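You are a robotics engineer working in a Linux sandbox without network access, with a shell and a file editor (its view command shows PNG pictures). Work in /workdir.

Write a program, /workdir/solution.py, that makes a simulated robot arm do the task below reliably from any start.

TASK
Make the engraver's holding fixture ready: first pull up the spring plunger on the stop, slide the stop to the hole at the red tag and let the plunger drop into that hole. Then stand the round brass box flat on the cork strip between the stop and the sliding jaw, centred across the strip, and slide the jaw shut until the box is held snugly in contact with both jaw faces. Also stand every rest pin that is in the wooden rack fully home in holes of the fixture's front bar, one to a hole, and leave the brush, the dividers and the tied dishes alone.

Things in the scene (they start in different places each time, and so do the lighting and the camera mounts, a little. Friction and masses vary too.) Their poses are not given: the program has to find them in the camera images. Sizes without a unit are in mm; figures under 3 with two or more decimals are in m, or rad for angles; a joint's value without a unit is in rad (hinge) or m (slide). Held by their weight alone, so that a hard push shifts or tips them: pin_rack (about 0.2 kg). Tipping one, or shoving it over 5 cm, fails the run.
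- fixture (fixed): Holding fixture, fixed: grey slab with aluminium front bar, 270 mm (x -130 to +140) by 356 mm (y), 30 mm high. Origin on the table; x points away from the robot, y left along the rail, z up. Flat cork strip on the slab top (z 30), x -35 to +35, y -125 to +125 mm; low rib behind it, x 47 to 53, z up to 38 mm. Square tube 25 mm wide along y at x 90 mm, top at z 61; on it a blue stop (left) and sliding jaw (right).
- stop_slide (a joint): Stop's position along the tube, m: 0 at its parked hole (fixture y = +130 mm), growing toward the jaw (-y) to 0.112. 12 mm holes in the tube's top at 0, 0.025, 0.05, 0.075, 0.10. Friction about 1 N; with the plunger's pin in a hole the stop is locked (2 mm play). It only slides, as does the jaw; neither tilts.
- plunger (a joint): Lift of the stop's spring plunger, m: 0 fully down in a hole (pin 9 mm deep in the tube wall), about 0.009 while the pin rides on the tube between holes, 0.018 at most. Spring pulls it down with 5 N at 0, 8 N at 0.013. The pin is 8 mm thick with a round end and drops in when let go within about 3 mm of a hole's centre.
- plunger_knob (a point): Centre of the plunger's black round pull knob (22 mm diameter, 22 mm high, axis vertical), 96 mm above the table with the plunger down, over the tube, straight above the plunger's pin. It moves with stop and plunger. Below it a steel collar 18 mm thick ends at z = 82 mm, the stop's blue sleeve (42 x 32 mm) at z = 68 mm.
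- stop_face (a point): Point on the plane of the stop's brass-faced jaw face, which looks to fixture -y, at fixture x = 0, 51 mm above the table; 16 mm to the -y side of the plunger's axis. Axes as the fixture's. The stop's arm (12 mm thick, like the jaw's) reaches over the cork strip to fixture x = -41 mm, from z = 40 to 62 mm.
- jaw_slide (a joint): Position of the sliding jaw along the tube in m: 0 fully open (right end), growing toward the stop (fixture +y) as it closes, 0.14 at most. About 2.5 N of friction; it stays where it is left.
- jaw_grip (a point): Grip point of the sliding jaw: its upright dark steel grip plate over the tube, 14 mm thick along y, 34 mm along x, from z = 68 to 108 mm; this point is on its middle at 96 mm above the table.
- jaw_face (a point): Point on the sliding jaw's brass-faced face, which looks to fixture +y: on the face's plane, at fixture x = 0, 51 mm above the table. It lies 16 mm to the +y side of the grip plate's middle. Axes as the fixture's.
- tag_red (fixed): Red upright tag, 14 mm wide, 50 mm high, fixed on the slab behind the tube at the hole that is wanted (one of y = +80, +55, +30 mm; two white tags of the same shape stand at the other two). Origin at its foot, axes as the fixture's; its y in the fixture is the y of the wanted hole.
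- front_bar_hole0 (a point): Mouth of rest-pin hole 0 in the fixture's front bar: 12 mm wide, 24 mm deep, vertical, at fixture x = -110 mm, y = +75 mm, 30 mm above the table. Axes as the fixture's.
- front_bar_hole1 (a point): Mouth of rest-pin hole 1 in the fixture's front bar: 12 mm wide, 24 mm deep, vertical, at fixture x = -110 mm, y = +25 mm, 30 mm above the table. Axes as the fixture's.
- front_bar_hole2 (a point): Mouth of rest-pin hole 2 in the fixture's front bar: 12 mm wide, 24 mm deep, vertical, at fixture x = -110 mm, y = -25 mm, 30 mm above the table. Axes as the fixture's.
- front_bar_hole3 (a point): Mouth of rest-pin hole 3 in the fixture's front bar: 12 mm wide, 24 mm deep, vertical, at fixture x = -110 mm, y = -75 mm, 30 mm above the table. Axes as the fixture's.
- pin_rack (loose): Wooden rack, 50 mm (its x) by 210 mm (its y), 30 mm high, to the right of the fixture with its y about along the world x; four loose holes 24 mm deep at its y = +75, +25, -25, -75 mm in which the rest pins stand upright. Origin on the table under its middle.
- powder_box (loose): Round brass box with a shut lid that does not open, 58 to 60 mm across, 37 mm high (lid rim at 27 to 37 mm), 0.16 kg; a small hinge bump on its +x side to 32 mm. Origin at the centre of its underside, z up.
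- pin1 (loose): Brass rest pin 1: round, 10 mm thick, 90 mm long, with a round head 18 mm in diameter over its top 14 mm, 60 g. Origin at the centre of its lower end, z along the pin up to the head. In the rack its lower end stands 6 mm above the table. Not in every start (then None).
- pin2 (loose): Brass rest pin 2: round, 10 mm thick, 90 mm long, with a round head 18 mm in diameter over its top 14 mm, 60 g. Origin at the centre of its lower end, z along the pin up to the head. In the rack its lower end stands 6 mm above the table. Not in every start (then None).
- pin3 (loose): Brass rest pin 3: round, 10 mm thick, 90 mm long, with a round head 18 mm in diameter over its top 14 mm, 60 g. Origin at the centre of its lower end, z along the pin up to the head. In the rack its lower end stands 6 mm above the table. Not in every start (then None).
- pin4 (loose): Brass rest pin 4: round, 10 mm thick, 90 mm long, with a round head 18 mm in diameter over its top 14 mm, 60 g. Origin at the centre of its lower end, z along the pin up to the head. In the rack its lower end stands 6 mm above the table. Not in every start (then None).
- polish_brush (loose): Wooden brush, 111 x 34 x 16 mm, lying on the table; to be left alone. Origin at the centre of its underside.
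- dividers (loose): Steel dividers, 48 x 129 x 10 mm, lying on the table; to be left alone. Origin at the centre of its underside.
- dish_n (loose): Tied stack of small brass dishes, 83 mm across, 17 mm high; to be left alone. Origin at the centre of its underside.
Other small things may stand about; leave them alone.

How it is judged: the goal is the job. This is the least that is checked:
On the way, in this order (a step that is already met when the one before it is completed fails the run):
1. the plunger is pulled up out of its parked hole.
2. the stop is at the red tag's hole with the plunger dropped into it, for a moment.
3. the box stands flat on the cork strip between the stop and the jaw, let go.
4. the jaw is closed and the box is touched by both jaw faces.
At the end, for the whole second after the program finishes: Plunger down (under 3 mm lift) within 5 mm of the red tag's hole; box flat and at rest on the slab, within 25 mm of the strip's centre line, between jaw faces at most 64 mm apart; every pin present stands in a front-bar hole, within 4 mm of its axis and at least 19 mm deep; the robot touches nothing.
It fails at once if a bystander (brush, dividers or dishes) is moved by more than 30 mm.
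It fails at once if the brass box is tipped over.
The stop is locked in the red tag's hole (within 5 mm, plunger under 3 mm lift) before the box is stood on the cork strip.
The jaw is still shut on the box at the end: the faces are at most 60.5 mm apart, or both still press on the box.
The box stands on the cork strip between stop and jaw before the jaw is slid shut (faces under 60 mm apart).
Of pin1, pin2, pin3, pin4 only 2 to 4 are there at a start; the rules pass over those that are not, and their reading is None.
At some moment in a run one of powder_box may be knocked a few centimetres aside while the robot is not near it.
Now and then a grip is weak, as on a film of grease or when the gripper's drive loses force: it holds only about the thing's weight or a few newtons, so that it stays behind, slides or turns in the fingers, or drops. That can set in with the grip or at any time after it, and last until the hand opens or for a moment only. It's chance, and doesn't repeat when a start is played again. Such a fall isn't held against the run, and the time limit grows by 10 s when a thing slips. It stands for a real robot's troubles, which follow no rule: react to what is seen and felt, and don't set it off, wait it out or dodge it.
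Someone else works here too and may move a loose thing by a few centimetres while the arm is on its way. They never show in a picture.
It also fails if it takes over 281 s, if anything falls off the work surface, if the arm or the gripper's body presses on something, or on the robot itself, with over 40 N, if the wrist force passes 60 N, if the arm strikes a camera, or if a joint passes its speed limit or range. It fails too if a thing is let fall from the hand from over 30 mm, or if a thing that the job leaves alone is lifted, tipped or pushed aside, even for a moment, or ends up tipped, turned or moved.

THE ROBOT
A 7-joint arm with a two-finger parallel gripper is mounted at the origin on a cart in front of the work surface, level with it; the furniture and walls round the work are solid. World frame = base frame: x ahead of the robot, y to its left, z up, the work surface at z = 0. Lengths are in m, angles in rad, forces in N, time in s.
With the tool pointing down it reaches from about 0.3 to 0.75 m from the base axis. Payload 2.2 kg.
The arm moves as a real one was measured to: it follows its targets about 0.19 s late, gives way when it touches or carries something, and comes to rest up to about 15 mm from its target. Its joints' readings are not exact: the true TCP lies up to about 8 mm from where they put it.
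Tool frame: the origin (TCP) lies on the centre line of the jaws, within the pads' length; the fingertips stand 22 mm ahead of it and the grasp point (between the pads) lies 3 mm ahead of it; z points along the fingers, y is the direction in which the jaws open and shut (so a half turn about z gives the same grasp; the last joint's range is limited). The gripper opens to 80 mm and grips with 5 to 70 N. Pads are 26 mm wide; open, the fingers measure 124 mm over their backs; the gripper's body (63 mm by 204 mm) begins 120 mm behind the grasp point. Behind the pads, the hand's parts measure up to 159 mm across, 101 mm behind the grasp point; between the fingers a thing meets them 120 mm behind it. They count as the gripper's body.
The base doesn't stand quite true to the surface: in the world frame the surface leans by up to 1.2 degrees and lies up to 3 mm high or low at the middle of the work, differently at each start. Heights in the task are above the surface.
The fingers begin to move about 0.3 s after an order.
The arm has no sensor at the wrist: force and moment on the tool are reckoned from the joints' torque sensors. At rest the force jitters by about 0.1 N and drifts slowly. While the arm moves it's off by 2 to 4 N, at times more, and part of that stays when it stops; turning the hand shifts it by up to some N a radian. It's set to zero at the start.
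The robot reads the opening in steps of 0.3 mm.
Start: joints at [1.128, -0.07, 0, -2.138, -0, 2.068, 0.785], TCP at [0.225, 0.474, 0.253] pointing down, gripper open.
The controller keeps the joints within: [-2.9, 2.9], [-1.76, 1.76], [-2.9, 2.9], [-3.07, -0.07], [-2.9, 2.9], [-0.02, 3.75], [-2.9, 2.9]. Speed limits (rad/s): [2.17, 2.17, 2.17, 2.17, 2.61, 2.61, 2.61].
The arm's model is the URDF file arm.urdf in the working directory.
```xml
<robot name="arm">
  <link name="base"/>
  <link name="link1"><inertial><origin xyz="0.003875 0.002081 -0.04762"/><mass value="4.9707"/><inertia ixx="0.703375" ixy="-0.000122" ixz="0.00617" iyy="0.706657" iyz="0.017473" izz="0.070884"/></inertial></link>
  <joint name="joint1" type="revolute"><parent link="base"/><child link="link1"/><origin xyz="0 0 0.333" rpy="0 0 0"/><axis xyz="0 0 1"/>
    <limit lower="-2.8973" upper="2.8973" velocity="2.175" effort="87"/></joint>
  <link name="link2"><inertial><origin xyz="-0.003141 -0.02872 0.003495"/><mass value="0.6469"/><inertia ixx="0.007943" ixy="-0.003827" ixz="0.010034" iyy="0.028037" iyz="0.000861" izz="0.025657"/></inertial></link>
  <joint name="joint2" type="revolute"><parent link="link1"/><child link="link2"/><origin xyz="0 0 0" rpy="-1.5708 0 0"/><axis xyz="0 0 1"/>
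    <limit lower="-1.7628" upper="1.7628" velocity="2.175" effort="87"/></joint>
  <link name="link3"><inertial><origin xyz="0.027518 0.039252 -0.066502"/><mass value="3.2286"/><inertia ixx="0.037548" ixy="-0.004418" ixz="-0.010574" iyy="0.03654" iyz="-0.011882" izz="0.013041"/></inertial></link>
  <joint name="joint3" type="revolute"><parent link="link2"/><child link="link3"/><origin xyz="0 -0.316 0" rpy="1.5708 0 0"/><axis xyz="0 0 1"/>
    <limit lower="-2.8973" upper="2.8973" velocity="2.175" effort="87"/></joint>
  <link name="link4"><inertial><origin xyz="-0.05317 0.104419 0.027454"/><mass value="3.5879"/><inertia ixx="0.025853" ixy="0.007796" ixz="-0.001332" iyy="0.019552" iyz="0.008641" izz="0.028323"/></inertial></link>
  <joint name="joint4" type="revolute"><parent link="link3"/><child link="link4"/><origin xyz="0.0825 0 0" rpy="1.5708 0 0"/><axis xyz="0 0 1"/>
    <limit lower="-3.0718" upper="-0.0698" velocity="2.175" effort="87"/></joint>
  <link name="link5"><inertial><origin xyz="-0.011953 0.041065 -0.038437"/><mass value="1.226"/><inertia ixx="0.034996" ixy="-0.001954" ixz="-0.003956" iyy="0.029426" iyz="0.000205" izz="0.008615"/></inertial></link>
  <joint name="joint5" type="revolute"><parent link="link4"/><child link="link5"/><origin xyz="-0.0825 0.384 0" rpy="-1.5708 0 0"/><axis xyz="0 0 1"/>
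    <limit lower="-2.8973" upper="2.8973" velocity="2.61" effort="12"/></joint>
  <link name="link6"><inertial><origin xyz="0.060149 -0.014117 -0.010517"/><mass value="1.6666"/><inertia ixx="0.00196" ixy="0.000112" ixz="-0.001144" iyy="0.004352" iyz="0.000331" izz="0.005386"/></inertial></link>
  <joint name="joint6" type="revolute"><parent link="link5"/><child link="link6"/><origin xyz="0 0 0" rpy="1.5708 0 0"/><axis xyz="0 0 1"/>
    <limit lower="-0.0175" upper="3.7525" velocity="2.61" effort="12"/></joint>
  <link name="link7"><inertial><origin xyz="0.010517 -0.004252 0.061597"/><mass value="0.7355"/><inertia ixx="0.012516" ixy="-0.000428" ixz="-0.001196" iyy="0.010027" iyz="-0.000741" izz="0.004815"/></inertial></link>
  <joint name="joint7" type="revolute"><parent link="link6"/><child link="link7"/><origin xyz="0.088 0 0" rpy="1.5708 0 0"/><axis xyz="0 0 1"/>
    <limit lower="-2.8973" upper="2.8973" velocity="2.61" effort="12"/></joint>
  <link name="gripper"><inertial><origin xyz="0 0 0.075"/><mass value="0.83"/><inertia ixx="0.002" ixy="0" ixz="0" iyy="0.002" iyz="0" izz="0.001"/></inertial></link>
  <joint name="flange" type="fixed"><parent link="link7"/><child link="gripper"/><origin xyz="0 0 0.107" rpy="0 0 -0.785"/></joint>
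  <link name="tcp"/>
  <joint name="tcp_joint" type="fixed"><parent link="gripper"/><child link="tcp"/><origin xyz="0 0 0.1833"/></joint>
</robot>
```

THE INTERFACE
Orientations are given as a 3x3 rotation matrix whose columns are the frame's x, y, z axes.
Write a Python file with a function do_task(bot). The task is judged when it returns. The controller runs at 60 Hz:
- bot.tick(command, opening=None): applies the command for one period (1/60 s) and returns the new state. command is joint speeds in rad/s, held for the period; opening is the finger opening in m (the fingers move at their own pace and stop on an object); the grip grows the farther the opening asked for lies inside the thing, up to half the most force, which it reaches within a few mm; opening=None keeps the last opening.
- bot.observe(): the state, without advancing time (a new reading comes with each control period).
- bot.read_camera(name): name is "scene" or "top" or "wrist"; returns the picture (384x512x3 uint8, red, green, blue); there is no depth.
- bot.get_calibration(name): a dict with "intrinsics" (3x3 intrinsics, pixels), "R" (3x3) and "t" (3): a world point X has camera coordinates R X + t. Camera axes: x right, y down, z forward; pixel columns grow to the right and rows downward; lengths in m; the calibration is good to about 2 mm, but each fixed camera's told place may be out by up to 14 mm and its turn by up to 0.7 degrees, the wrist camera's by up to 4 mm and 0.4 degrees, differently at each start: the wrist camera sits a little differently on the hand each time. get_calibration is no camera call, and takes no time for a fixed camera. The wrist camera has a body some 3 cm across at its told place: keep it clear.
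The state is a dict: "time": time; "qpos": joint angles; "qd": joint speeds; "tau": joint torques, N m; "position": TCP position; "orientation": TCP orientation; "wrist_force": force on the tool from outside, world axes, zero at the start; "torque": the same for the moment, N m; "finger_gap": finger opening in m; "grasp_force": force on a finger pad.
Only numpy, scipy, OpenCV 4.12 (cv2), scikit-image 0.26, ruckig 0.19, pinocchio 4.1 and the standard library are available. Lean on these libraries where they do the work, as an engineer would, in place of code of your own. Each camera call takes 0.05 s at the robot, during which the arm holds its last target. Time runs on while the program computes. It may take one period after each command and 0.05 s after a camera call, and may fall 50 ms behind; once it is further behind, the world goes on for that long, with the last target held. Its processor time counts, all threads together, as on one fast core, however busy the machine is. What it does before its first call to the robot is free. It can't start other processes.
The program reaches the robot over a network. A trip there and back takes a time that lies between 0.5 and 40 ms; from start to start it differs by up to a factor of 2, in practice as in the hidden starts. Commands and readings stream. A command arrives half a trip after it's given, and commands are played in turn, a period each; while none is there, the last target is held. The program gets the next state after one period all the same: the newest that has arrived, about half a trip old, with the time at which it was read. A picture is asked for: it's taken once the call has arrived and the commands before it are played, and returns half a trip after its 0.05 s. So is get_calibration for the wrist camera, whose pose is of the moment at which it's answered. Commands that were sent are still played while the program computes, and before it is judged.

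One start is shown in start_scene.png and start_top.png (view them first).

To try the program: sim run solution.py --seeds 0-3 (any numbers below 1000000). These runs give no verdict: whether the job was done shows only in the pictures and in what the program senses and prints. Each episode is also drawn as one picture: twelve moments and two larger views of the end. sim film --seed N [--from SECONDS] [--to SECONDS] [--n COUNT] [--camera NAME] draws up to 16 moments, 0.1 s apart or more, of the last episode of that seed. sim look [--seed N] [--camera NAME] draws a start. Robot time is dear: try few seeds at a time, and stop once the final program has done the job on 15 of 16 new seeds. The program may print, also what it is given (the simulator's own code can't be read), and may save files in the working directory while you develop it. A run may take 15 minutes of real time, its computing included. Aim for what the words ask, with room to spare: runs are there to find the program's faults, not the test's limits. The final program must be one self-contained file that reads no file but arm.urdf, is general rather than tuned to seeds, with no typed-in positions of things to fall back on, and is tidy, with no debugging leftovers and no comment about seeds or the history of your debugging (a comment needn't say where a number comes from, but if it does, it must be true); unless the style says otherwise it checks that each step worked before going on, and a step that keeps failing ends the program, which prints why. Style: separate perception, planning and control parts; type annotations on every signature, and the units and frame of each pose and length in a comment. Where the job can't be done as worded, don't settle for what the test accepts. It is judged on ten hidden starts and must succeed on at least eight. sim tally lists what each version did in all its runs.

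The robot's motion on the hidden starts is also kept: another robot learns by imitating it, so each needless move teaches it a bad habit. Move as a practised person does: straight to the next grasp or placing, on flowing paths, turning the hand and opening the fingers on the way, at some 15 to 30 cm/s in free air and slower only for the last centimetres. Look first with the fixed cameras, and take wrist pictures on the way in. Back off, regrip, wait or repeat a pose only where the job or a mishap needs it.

View /workdir/start_scene.png

View /workdir/start_top.png

```bash
cd /workdir; ls -la; sim --help; sim run --help; sim look --help; sim film --help; nproc; python --version
```

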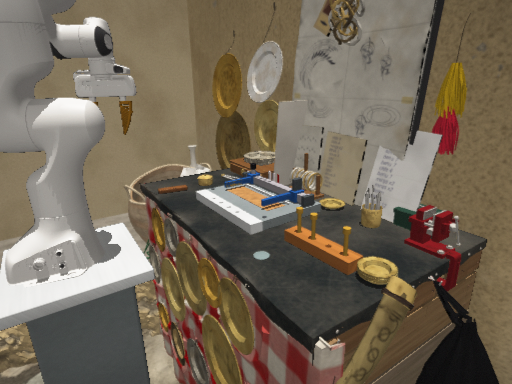

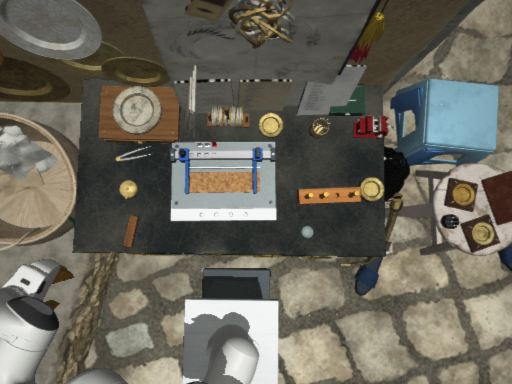

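```text
total 620
drwxr-xr-x  3 agent agent   4096 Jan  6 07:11 .
drwxr-xr-x 23 root  root    4096 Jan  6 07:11 ..
-rw-r--r--  1 agent agent   3568 Jan  1  1970 arm.urdf
drwxr-xr-x  2 agent agent   4096 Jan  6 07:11 pics
-rw-r--r--  1 agent agent 299354 Jan  1  1970 start_scene.png
-rw-r--r--  1 agent agent 314185 Jan  1  1970 start_top.png
usage: sim [-h] {run,look,film,tally} ...

positional arguments:
  {run,look,film,tally}

options:
  -h, --help            show this help message and exit
usage: sim run [-h] [--seeds SEEDS] [--film] program

positional arguments:
  program

options:
  -h, --help     show this help message and exit
  --seeds SEEDS
  --film
usage: sim look [-h] [--seed SEED] [--camera CAMERA]

options:
  -h, --help       show this help message and exit
  --seed SEED
  --camera CAMERA
usage: sim film [-h] [--seed SEED] [--from START] [--to STOP] [--n N]
                [--camera CAMERA]

options:
  -h, --help       show this help message and exit
  --seed SEED
  --from START
  --to STOP
  --n N
  --camera CAMERA
4
Python 3.13.15
```

```bash
cd /workdir; for s in 0 1 2 3; do sim look --seed $s; done; sim look --seed 0 --camera wrist; sim look --seed 0 --camera top; ls -la pics; sim tally; cat arm.urdf | tail -8
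```

```text
picture: /workdir/pics/look_1.png
picture: /workdir/pics/look_2.png
picture: /workdir/pics/look_3.png
picture: /workdir/pics/look_4.png
picture: /workdir/pics/look_5.png
picture: /workdir/pics/look_6.png
total 1776
drwxr-xr-x 2 agent agent   4096 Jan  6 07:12 .
drwxr-xr-x 3 agent agent   4096 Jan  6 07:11 ..
-rw-r--r-- 1 agent agent 292014 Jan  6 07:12 look_1.png
-rw-r--r-- 1 agent agent 302185 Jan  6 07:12 look_2.png
-rw-r--r-- 1 agent agent 299743 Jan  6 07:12 look_3.png
-rw-r--r-- 1 agent agent 297367 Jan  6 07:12 look_4.png
-rw-r--r-- 1 agent agent 291952 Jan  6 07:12 look_5.png
-rw-r--r-- 1 agent agent 314105 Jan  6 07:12 look_6.png
no runs yet
  <link name="link7"><inertial><origin xyz="0.010517 -0.004252 0.061597"/><mass value="0.7355"/><inertia ixx="0.012516" ixy="-0.000428" ixz="-0.001196" iyy="0.010027" iyz="-0.000741" izz="0.004815"/></inertial></link>
  <joint name="joint7" type="revolute"><parent link="link6"/><child link="link7"/><origin xyz="0.088 0 0" rpy="1.5708 0 0"/><axis xyz="0 0 1"/>
    <limit lower="-2.8973" upper="2.8973" velocity="2.61" effort="12"/></joint>
  <link name="gripper"><inertial><origin xyz="0 0 0.075"/><mass value="0.83"/><inertia ixx="0.002" ixy="0" ixz="0" iyy="0.002" iyz="0" izz="0.001"/></inertial></link>
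  <joint name="flange" type="fixed"><parent link="link7"/><child link="gripper"/><origin xyz="0 0 0.107" rpy="0 0 -0.785"/></joint>
  <link name="tcp"/>
  <joint name="tcp_joint" type="fixed"><parent link="gripper"/><child link="tcp"/><origin xyz="0 0 0.1833"/></joint>
</robot>
```

```bash
cd /workdir; for s in 1 2 3 4 5 6 7 8; do sim look --seed $s --camera top; done; python -c "
import cv2,numpy as np
ims=[cv2.imread(f'pics/look_{i}.png') for i in range(6,15)]
c=[cv2.resize(i[60:280,60:420],None,fx=1.8,fy=1.8,interpolation=cv2.INTER_CUBIC) for i in ims]
cv2.imwrite('m.png',np.vstack([np.hstack(c[i:i+3]) for i in (0,3,6)]))
ims=[cv2.imread(f'pics/look_{i}.png') for i in range(1,6)]
cv2.imwrite('m2.png',np.vstack([np.hstack(ims[:3]),np.hstack(ims[3:]+[ims[0]*0])]))
"
```

View /workdir/m.png

View /workdir/m2.png

```text
picture: /workdir/pics/look_7.png
picture: /workdir/pics/look_8.png
picture: /workdir/pics/look_9.png
picture: /workdir/pics/look_10.png
picture: /workdir/pics/look_11.png
picture: /workdir/pics/look_12.png
picture: /workdir/pics/look_13.png
picture: /workdir/pics/look_14.png
```

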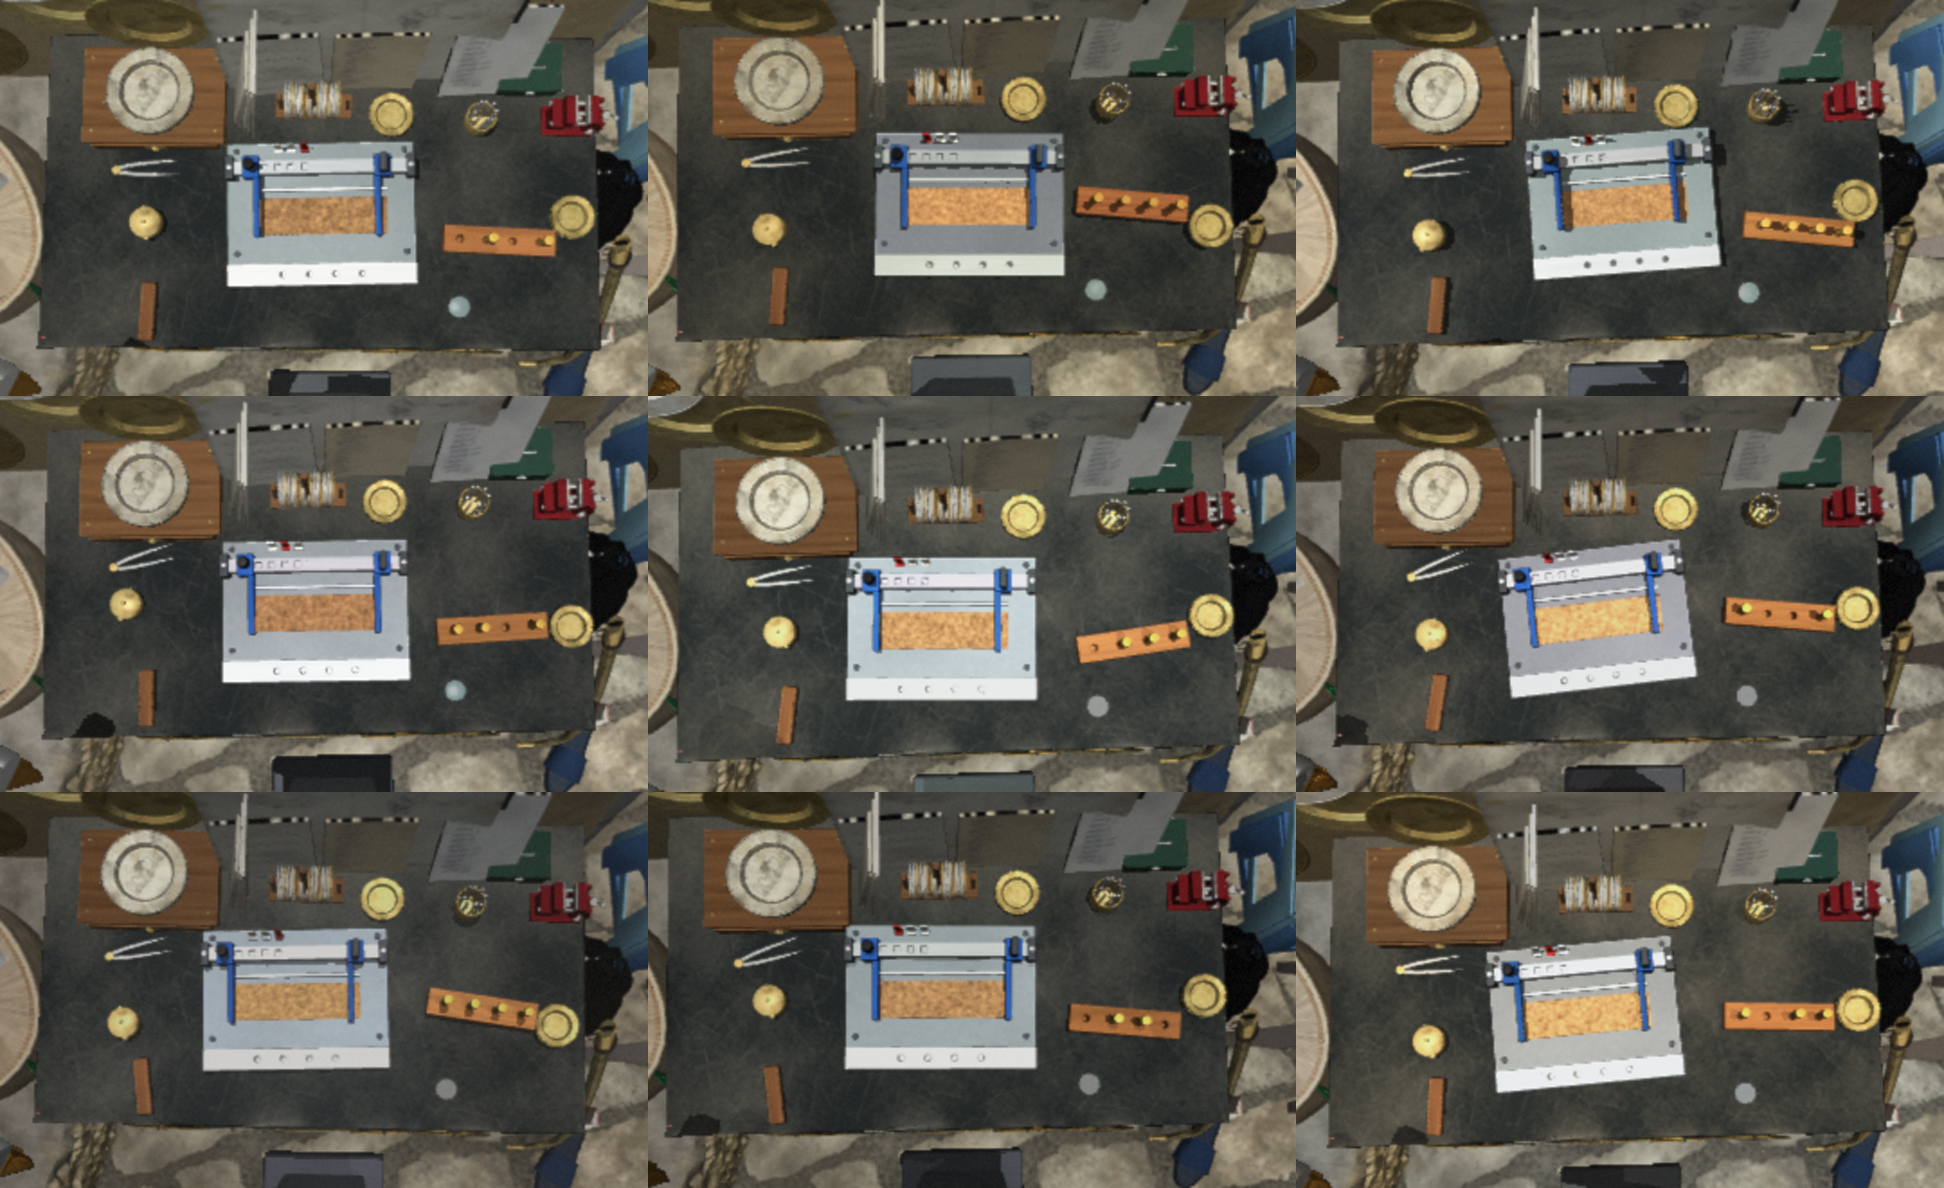

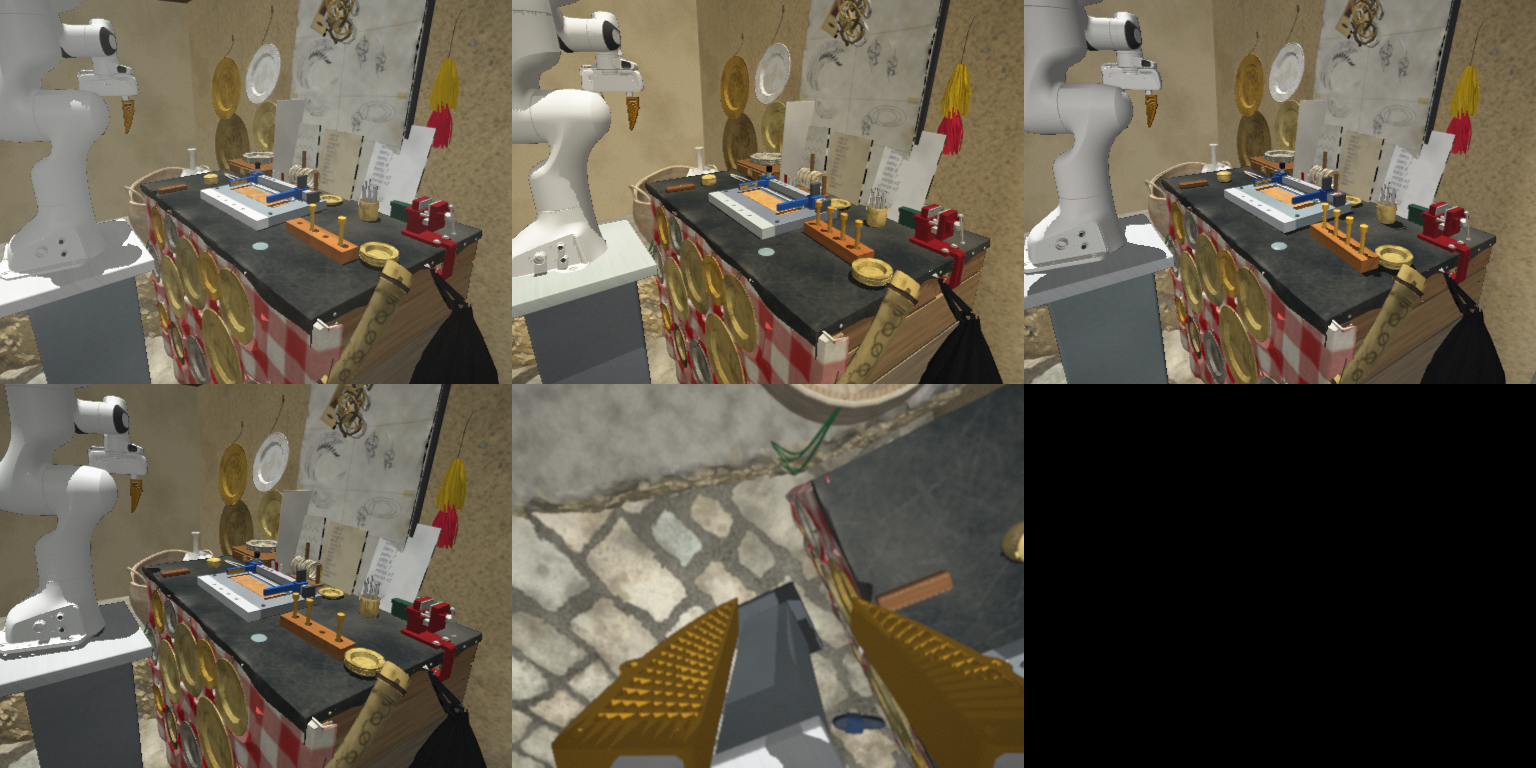

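```bash
cd /workdir; mv data/cal_219628519.pkl data/cal0.pkl; mv data/cal_219628709.pkl data/cal1.pkl; cat > dev/rect.py <<'E'
import pickle,cv2,numpy as np
d=pickle.load(open('data/cal0.pkl','rb'))
im,c=d['top']; K,R,t=c['intrinsics'],c['R'],c['t']
xs=np.arange(0.95,0.3,-0.0008); ys=np.arange(0.6,-0.6,-0.0008)
X,Y=np.meshgrid(xs,ys,indexing='ij'); P=np.stack([X,Y,X*0+0.03],-1)@R.T+t; p=P@K.T; p=(p[...,:2]/p[...,2:]).astype('f4')
o=cv2.remap(im,p[...,0],p[...,1],cv2.INTER_CUBIC)[...,::-1].copy()
for x in np.arange(0.4,0.95,0.1):
  for y in np.arange(-0.5,0.6,0.1):
    q=(int((0.6-y)/0.0008),int((0.95-x)/0.0008)); cv2.circle(o,q,2,(0,255,0),-1); cv2.putText(o,'%.1f,%.1f'%(x,y),q,0,0.35,(0,255,0))
cv2.imwrite('m.png',o)
im=d['scene'][0]
cv2.imwrite('m2.png',cv2.resize(im[60:330,130:500,::-1],None,fx=4,fy=4,interpolation=cv2.INTER_CUBIC))
E
python dev/rect.py
```

View /workdir/m.png

View /workdir/m2.png

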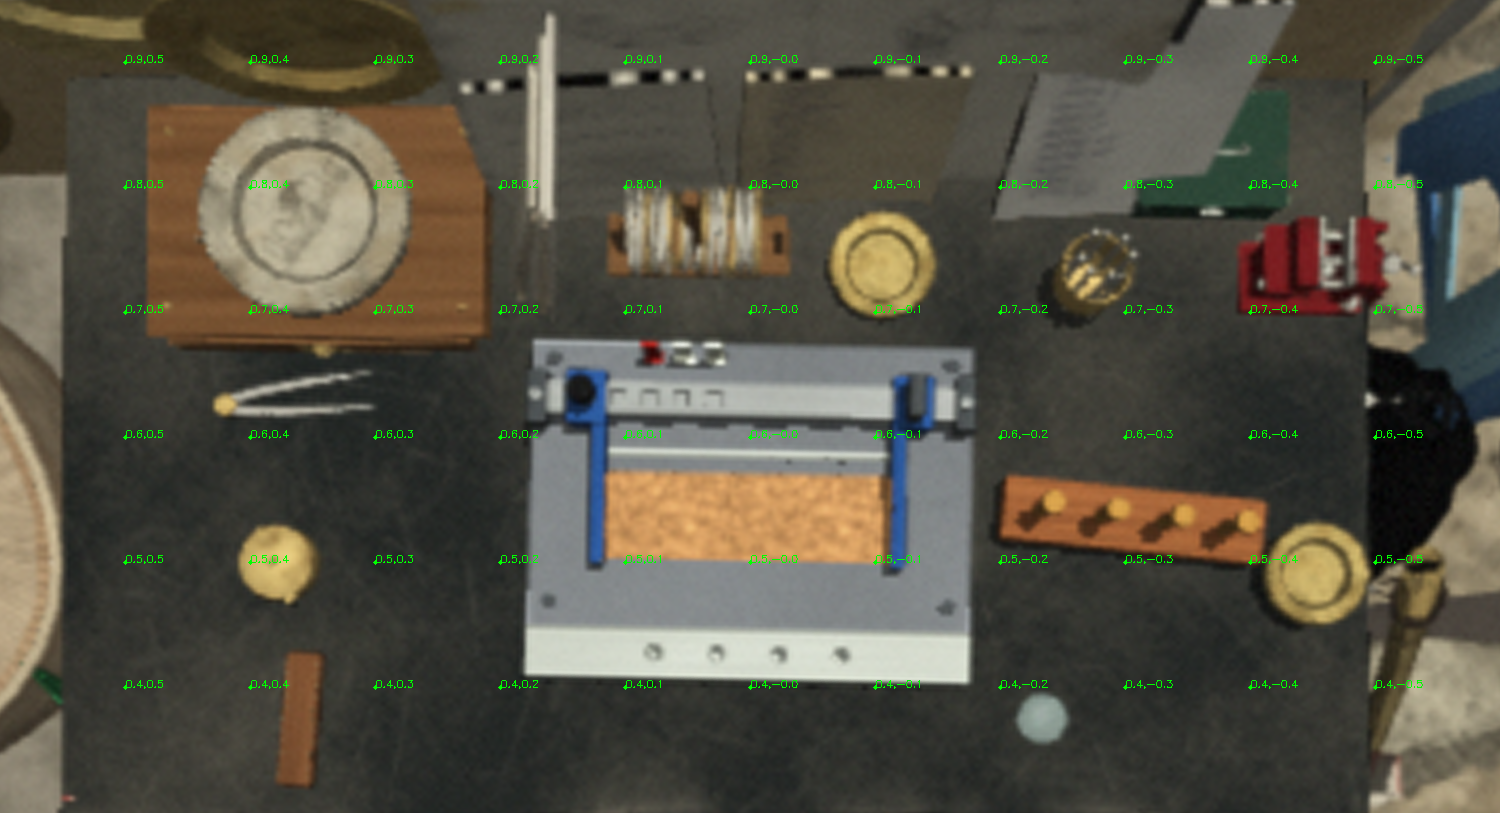

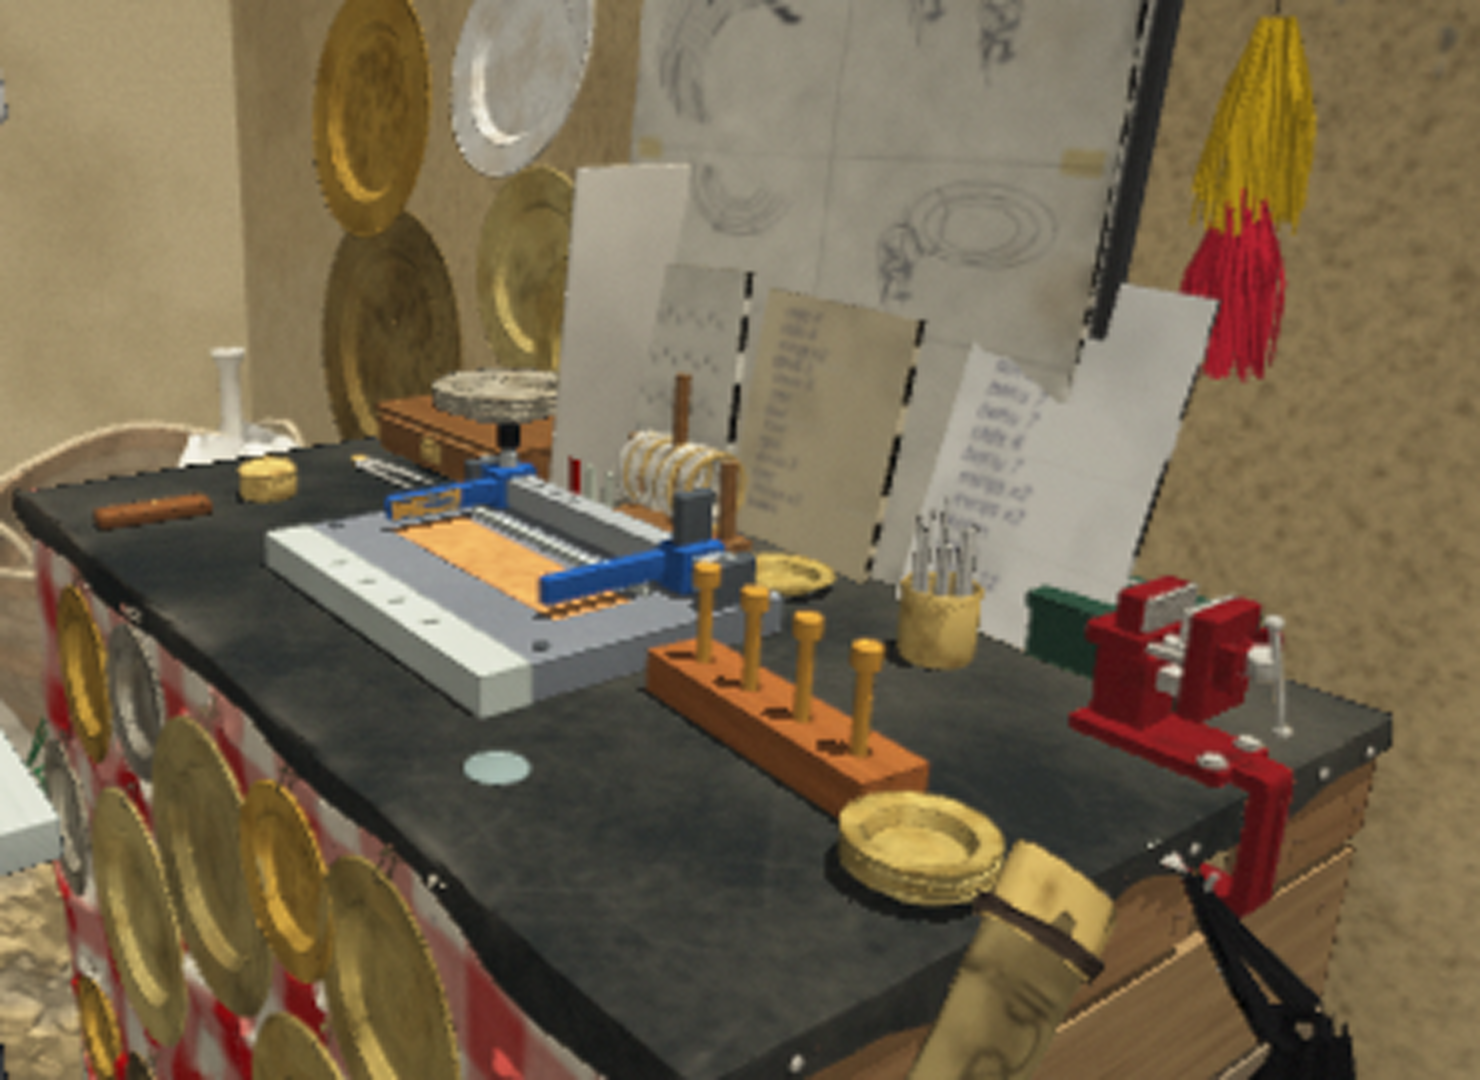

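```bash
cd /workdir; cat > dev/ex1.py <<'E'
import numpy as np, pickle, pinocchio as pin
from scipy.spatial.transform import Rotation as Ro
m=pin.buildModelFromUrdf('arm.urdf'); D=m.createData(); F=m.getFrameId('tcp')
def fk(q):
    pin.framesForwardKinematics(m,D,q); T=D.oMf[F]; return T.translation.copy(),T.rotation.copy()
def ik(q,p,R):
    q=q.copy()
    for i in range(4):
        p0,R0=fk(q); J=pin.computeFrameJacobian(m,D,q,F,pin.LOCAL_WORLD_ALIGNED)
        e=np.r_[p-p0,pin.log3(R@R0.T)]; Jp=np.linalg.pinv(J)
        q+=Jp@e+(np.eye(7)-Jp@J)@np.r_[0,0,-0.02*q[2],0,0,0,0]
    return q
def ori(yaw,tilt=0):
    return Ro.from_euler('z',yaw,degrees=True).as_matrix()@Ro.from_euler('y',-tilt,degrees=True).as_matrix()@np.diag([1,-1,-1.])
def do_task(bot):
    log=[];pics=[]
    S={'q':bot.observe()['qpos'].copy()}
    def step(q,o=None):
        s=bot.tick((q-S['q'])*60,o); S['q']=q; log.append((q.copy(),s))
    def move(p,R,T,o=None):
        p0,R0=fk(S['q']); w=pin.log3(R@R0.T); n=int(T*60)
        for i in range(1,n+1):
            u=i/n; u=u**3*(10-15*u+6*u*u)
            step(ik(S['q'],p0+u*(np.array(p)-p0),pin.exp3(w*u)@R0),o)
    def wait(T,o=None):
        for i in range(int(T*60)): step(S['q'],o)
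    def pic(tag,n='wrist'):
        s0=bot.observe(); im=bot.read_camera(n); s1=bot.observe(); c=bot.get_calibration(n); pics.append((tag,im,c,s0,s1,bot.observe()))
    pic('top','top'); pic('scene','scene')
    move([0.5,0.38,0.16],ori(90),2); wait(.6); pic('box')
    move([0.5,0.38,0.08],ori(90),1); wait(.6); pic('box2')
    move([0.56,0.12,0.22],ori(0,25),2); wait(.6); pic('knobfar')
    move([0.62,0.15,0.14],ori(0,25),1.2,0.045); wait(.6); pic('knob'); pic('scene','scene')
    move([0.53,0.06,0.14],ori(90),1.8,0.08); wait(.6); pic('cork')
    move([0.62,-0.12,0.14],ori(90),1.5,0.0); wait(.8); pic('jaw'); pic('scene','scene')
    move([0.54,-0.24,0.18],ori(0),1.8,0.04); wait(.6); pic('rack0')
    move([0.54,-0.24,0.13],ori(0),.8,0.04); wait(.6); pic('rack1')
    move([0.54,-0.24,0.13],ori(-80),1.5,0.04); wait(.6); pic('rack2')
    move([0.425,0.05,0.13],ori(-80),2,0.018); wait(.6); pic('bar1')
    move([0.425,0.05,0.13],ori(0),1.5,0.018); wait(.6); pic('bar0')
    p=np.array([0.425,0.05,0.13])
    for ax in range(3):
        for d in (0.02,-0.02):
            p=p+np.eye(3)[ax]*d
            move(p,ori(0),1.6); wait(.3)
    pickle.dump((log,pics),open('data/ex1.pkl','wb'))
E
sim run dev/ex1.py --seeds 1; cat > dev/show.py <<'E'
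import pickle,cv2,numpy as np,sys
log,pics=pickle.load(open('data/ex1.pkl','rb'))
w=[p for p in pics if p[0] not in('top','scene')]
ims=[cv2.resize(p[1][...,::-1],None,fx=1.3,fy=1.3,interpolation=cv2.INTER_CUBIC) for p in w]+[None]
ims[-1]=ims[0]*0
cv2.imwrite('m.png',np.vstack([np.hstack(ims[i:i+3]) for i in range(0,12,3)]))
for p in pics: print(p[0],p[3]['time'],p[4]['time'],p[5]['time'],p[3]['position'].round(4),p[3]['finger_gap'],p[3]['wrist_force'].round(1))
E
python dev/show.py; python -c "import matplotlib"
```

View /workdir/m.png

```text
seed 1: ran (37.43 s, 0.06 s of it while the program computed)
  peaks (forces smoothed over 0.04 s; joint_speed as a share of its limit): {'wrist_N': 0.87, 'joint_speed': 0.78}
seed 1 drawn, picture: /workdir/pics/film_3_1.png
1 run
top 0.0 0.05 0.05 [0.2253 0.4746 0.2539] 0.080607 [0. 0. 0.]
scene 0.05 0.1 0.1 [0.2253 0.4746 0.2539] 0.080607 [-0.  0. -0.]
box 2.7 2.75 2.7583 [0.4966 0.3749 0.1615] 0.080607 [ 0.8  3.  -1.1]
box2 4.3583 4.4083 4.4083 [0.499  0.3771 0.0805] 0.080607 [ 0.8  3.4 -0.2]
knobfar 7.0083 7.0583 7.0583 [0.5631 0.121  0.2173] 0.080607 [-4.8  1.2 -1.2]
knob 8.8583 8.9083 8.9083 [0.6152 0.1462 0.1399] 0.044874000000000004 [-7.7  0.3 -0.8]
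scene 8.9083 8.9583 8.9583 [0.6152 0.1462 0.1399] 0.044874000000000004 [-7.7  0.3 -0.8]
cork 11.3583 11.4167 11.4167 [0.5338 0.0634 0.1348] 0.080053 [ 3.6  2.6 -0.3]
jaw 13.7167 13.7667 13.7667 [ 0.6204 -0.1181  0.1401] 0.000554 [1.5 2.  0.8]
scene 13.7667 13.8167 13.8167 [ 0.6204 -0.1181  0.1401] 0.000554 [1.7 2.1 0.8]
rack0 16.2167 16.2667 16.2667 [ 0.5495 -0.2431  0.1766] 0.039888 [-6.7 -0.1 -0.3]
rack1 17.6667 17.725 17.725 [ 0.5388 -0.2375  0.1307] 0.039888 [-5.   1.4  0.5]
rack2 19.825 19.875 19.875 [ 0.5381 -0.2392  0.1309] 0.039888 [-6.6  5.4 -0.2]
bar1 22.475 22.525 22.525 [0.426  0.0487 0.1279] 0.018005 [-7.2  5.8  0. ]
bar0 24.625 24.675 24.675 [0.4267 0.0515 0.1283] 0.018005 [-5.9  0.6 -0.1]
Traceback (most recent call last):
  File "<string>", line 1, in <module>
    import matplotlib
ModuleNotFoundError: No module named 'matplotlib'
```

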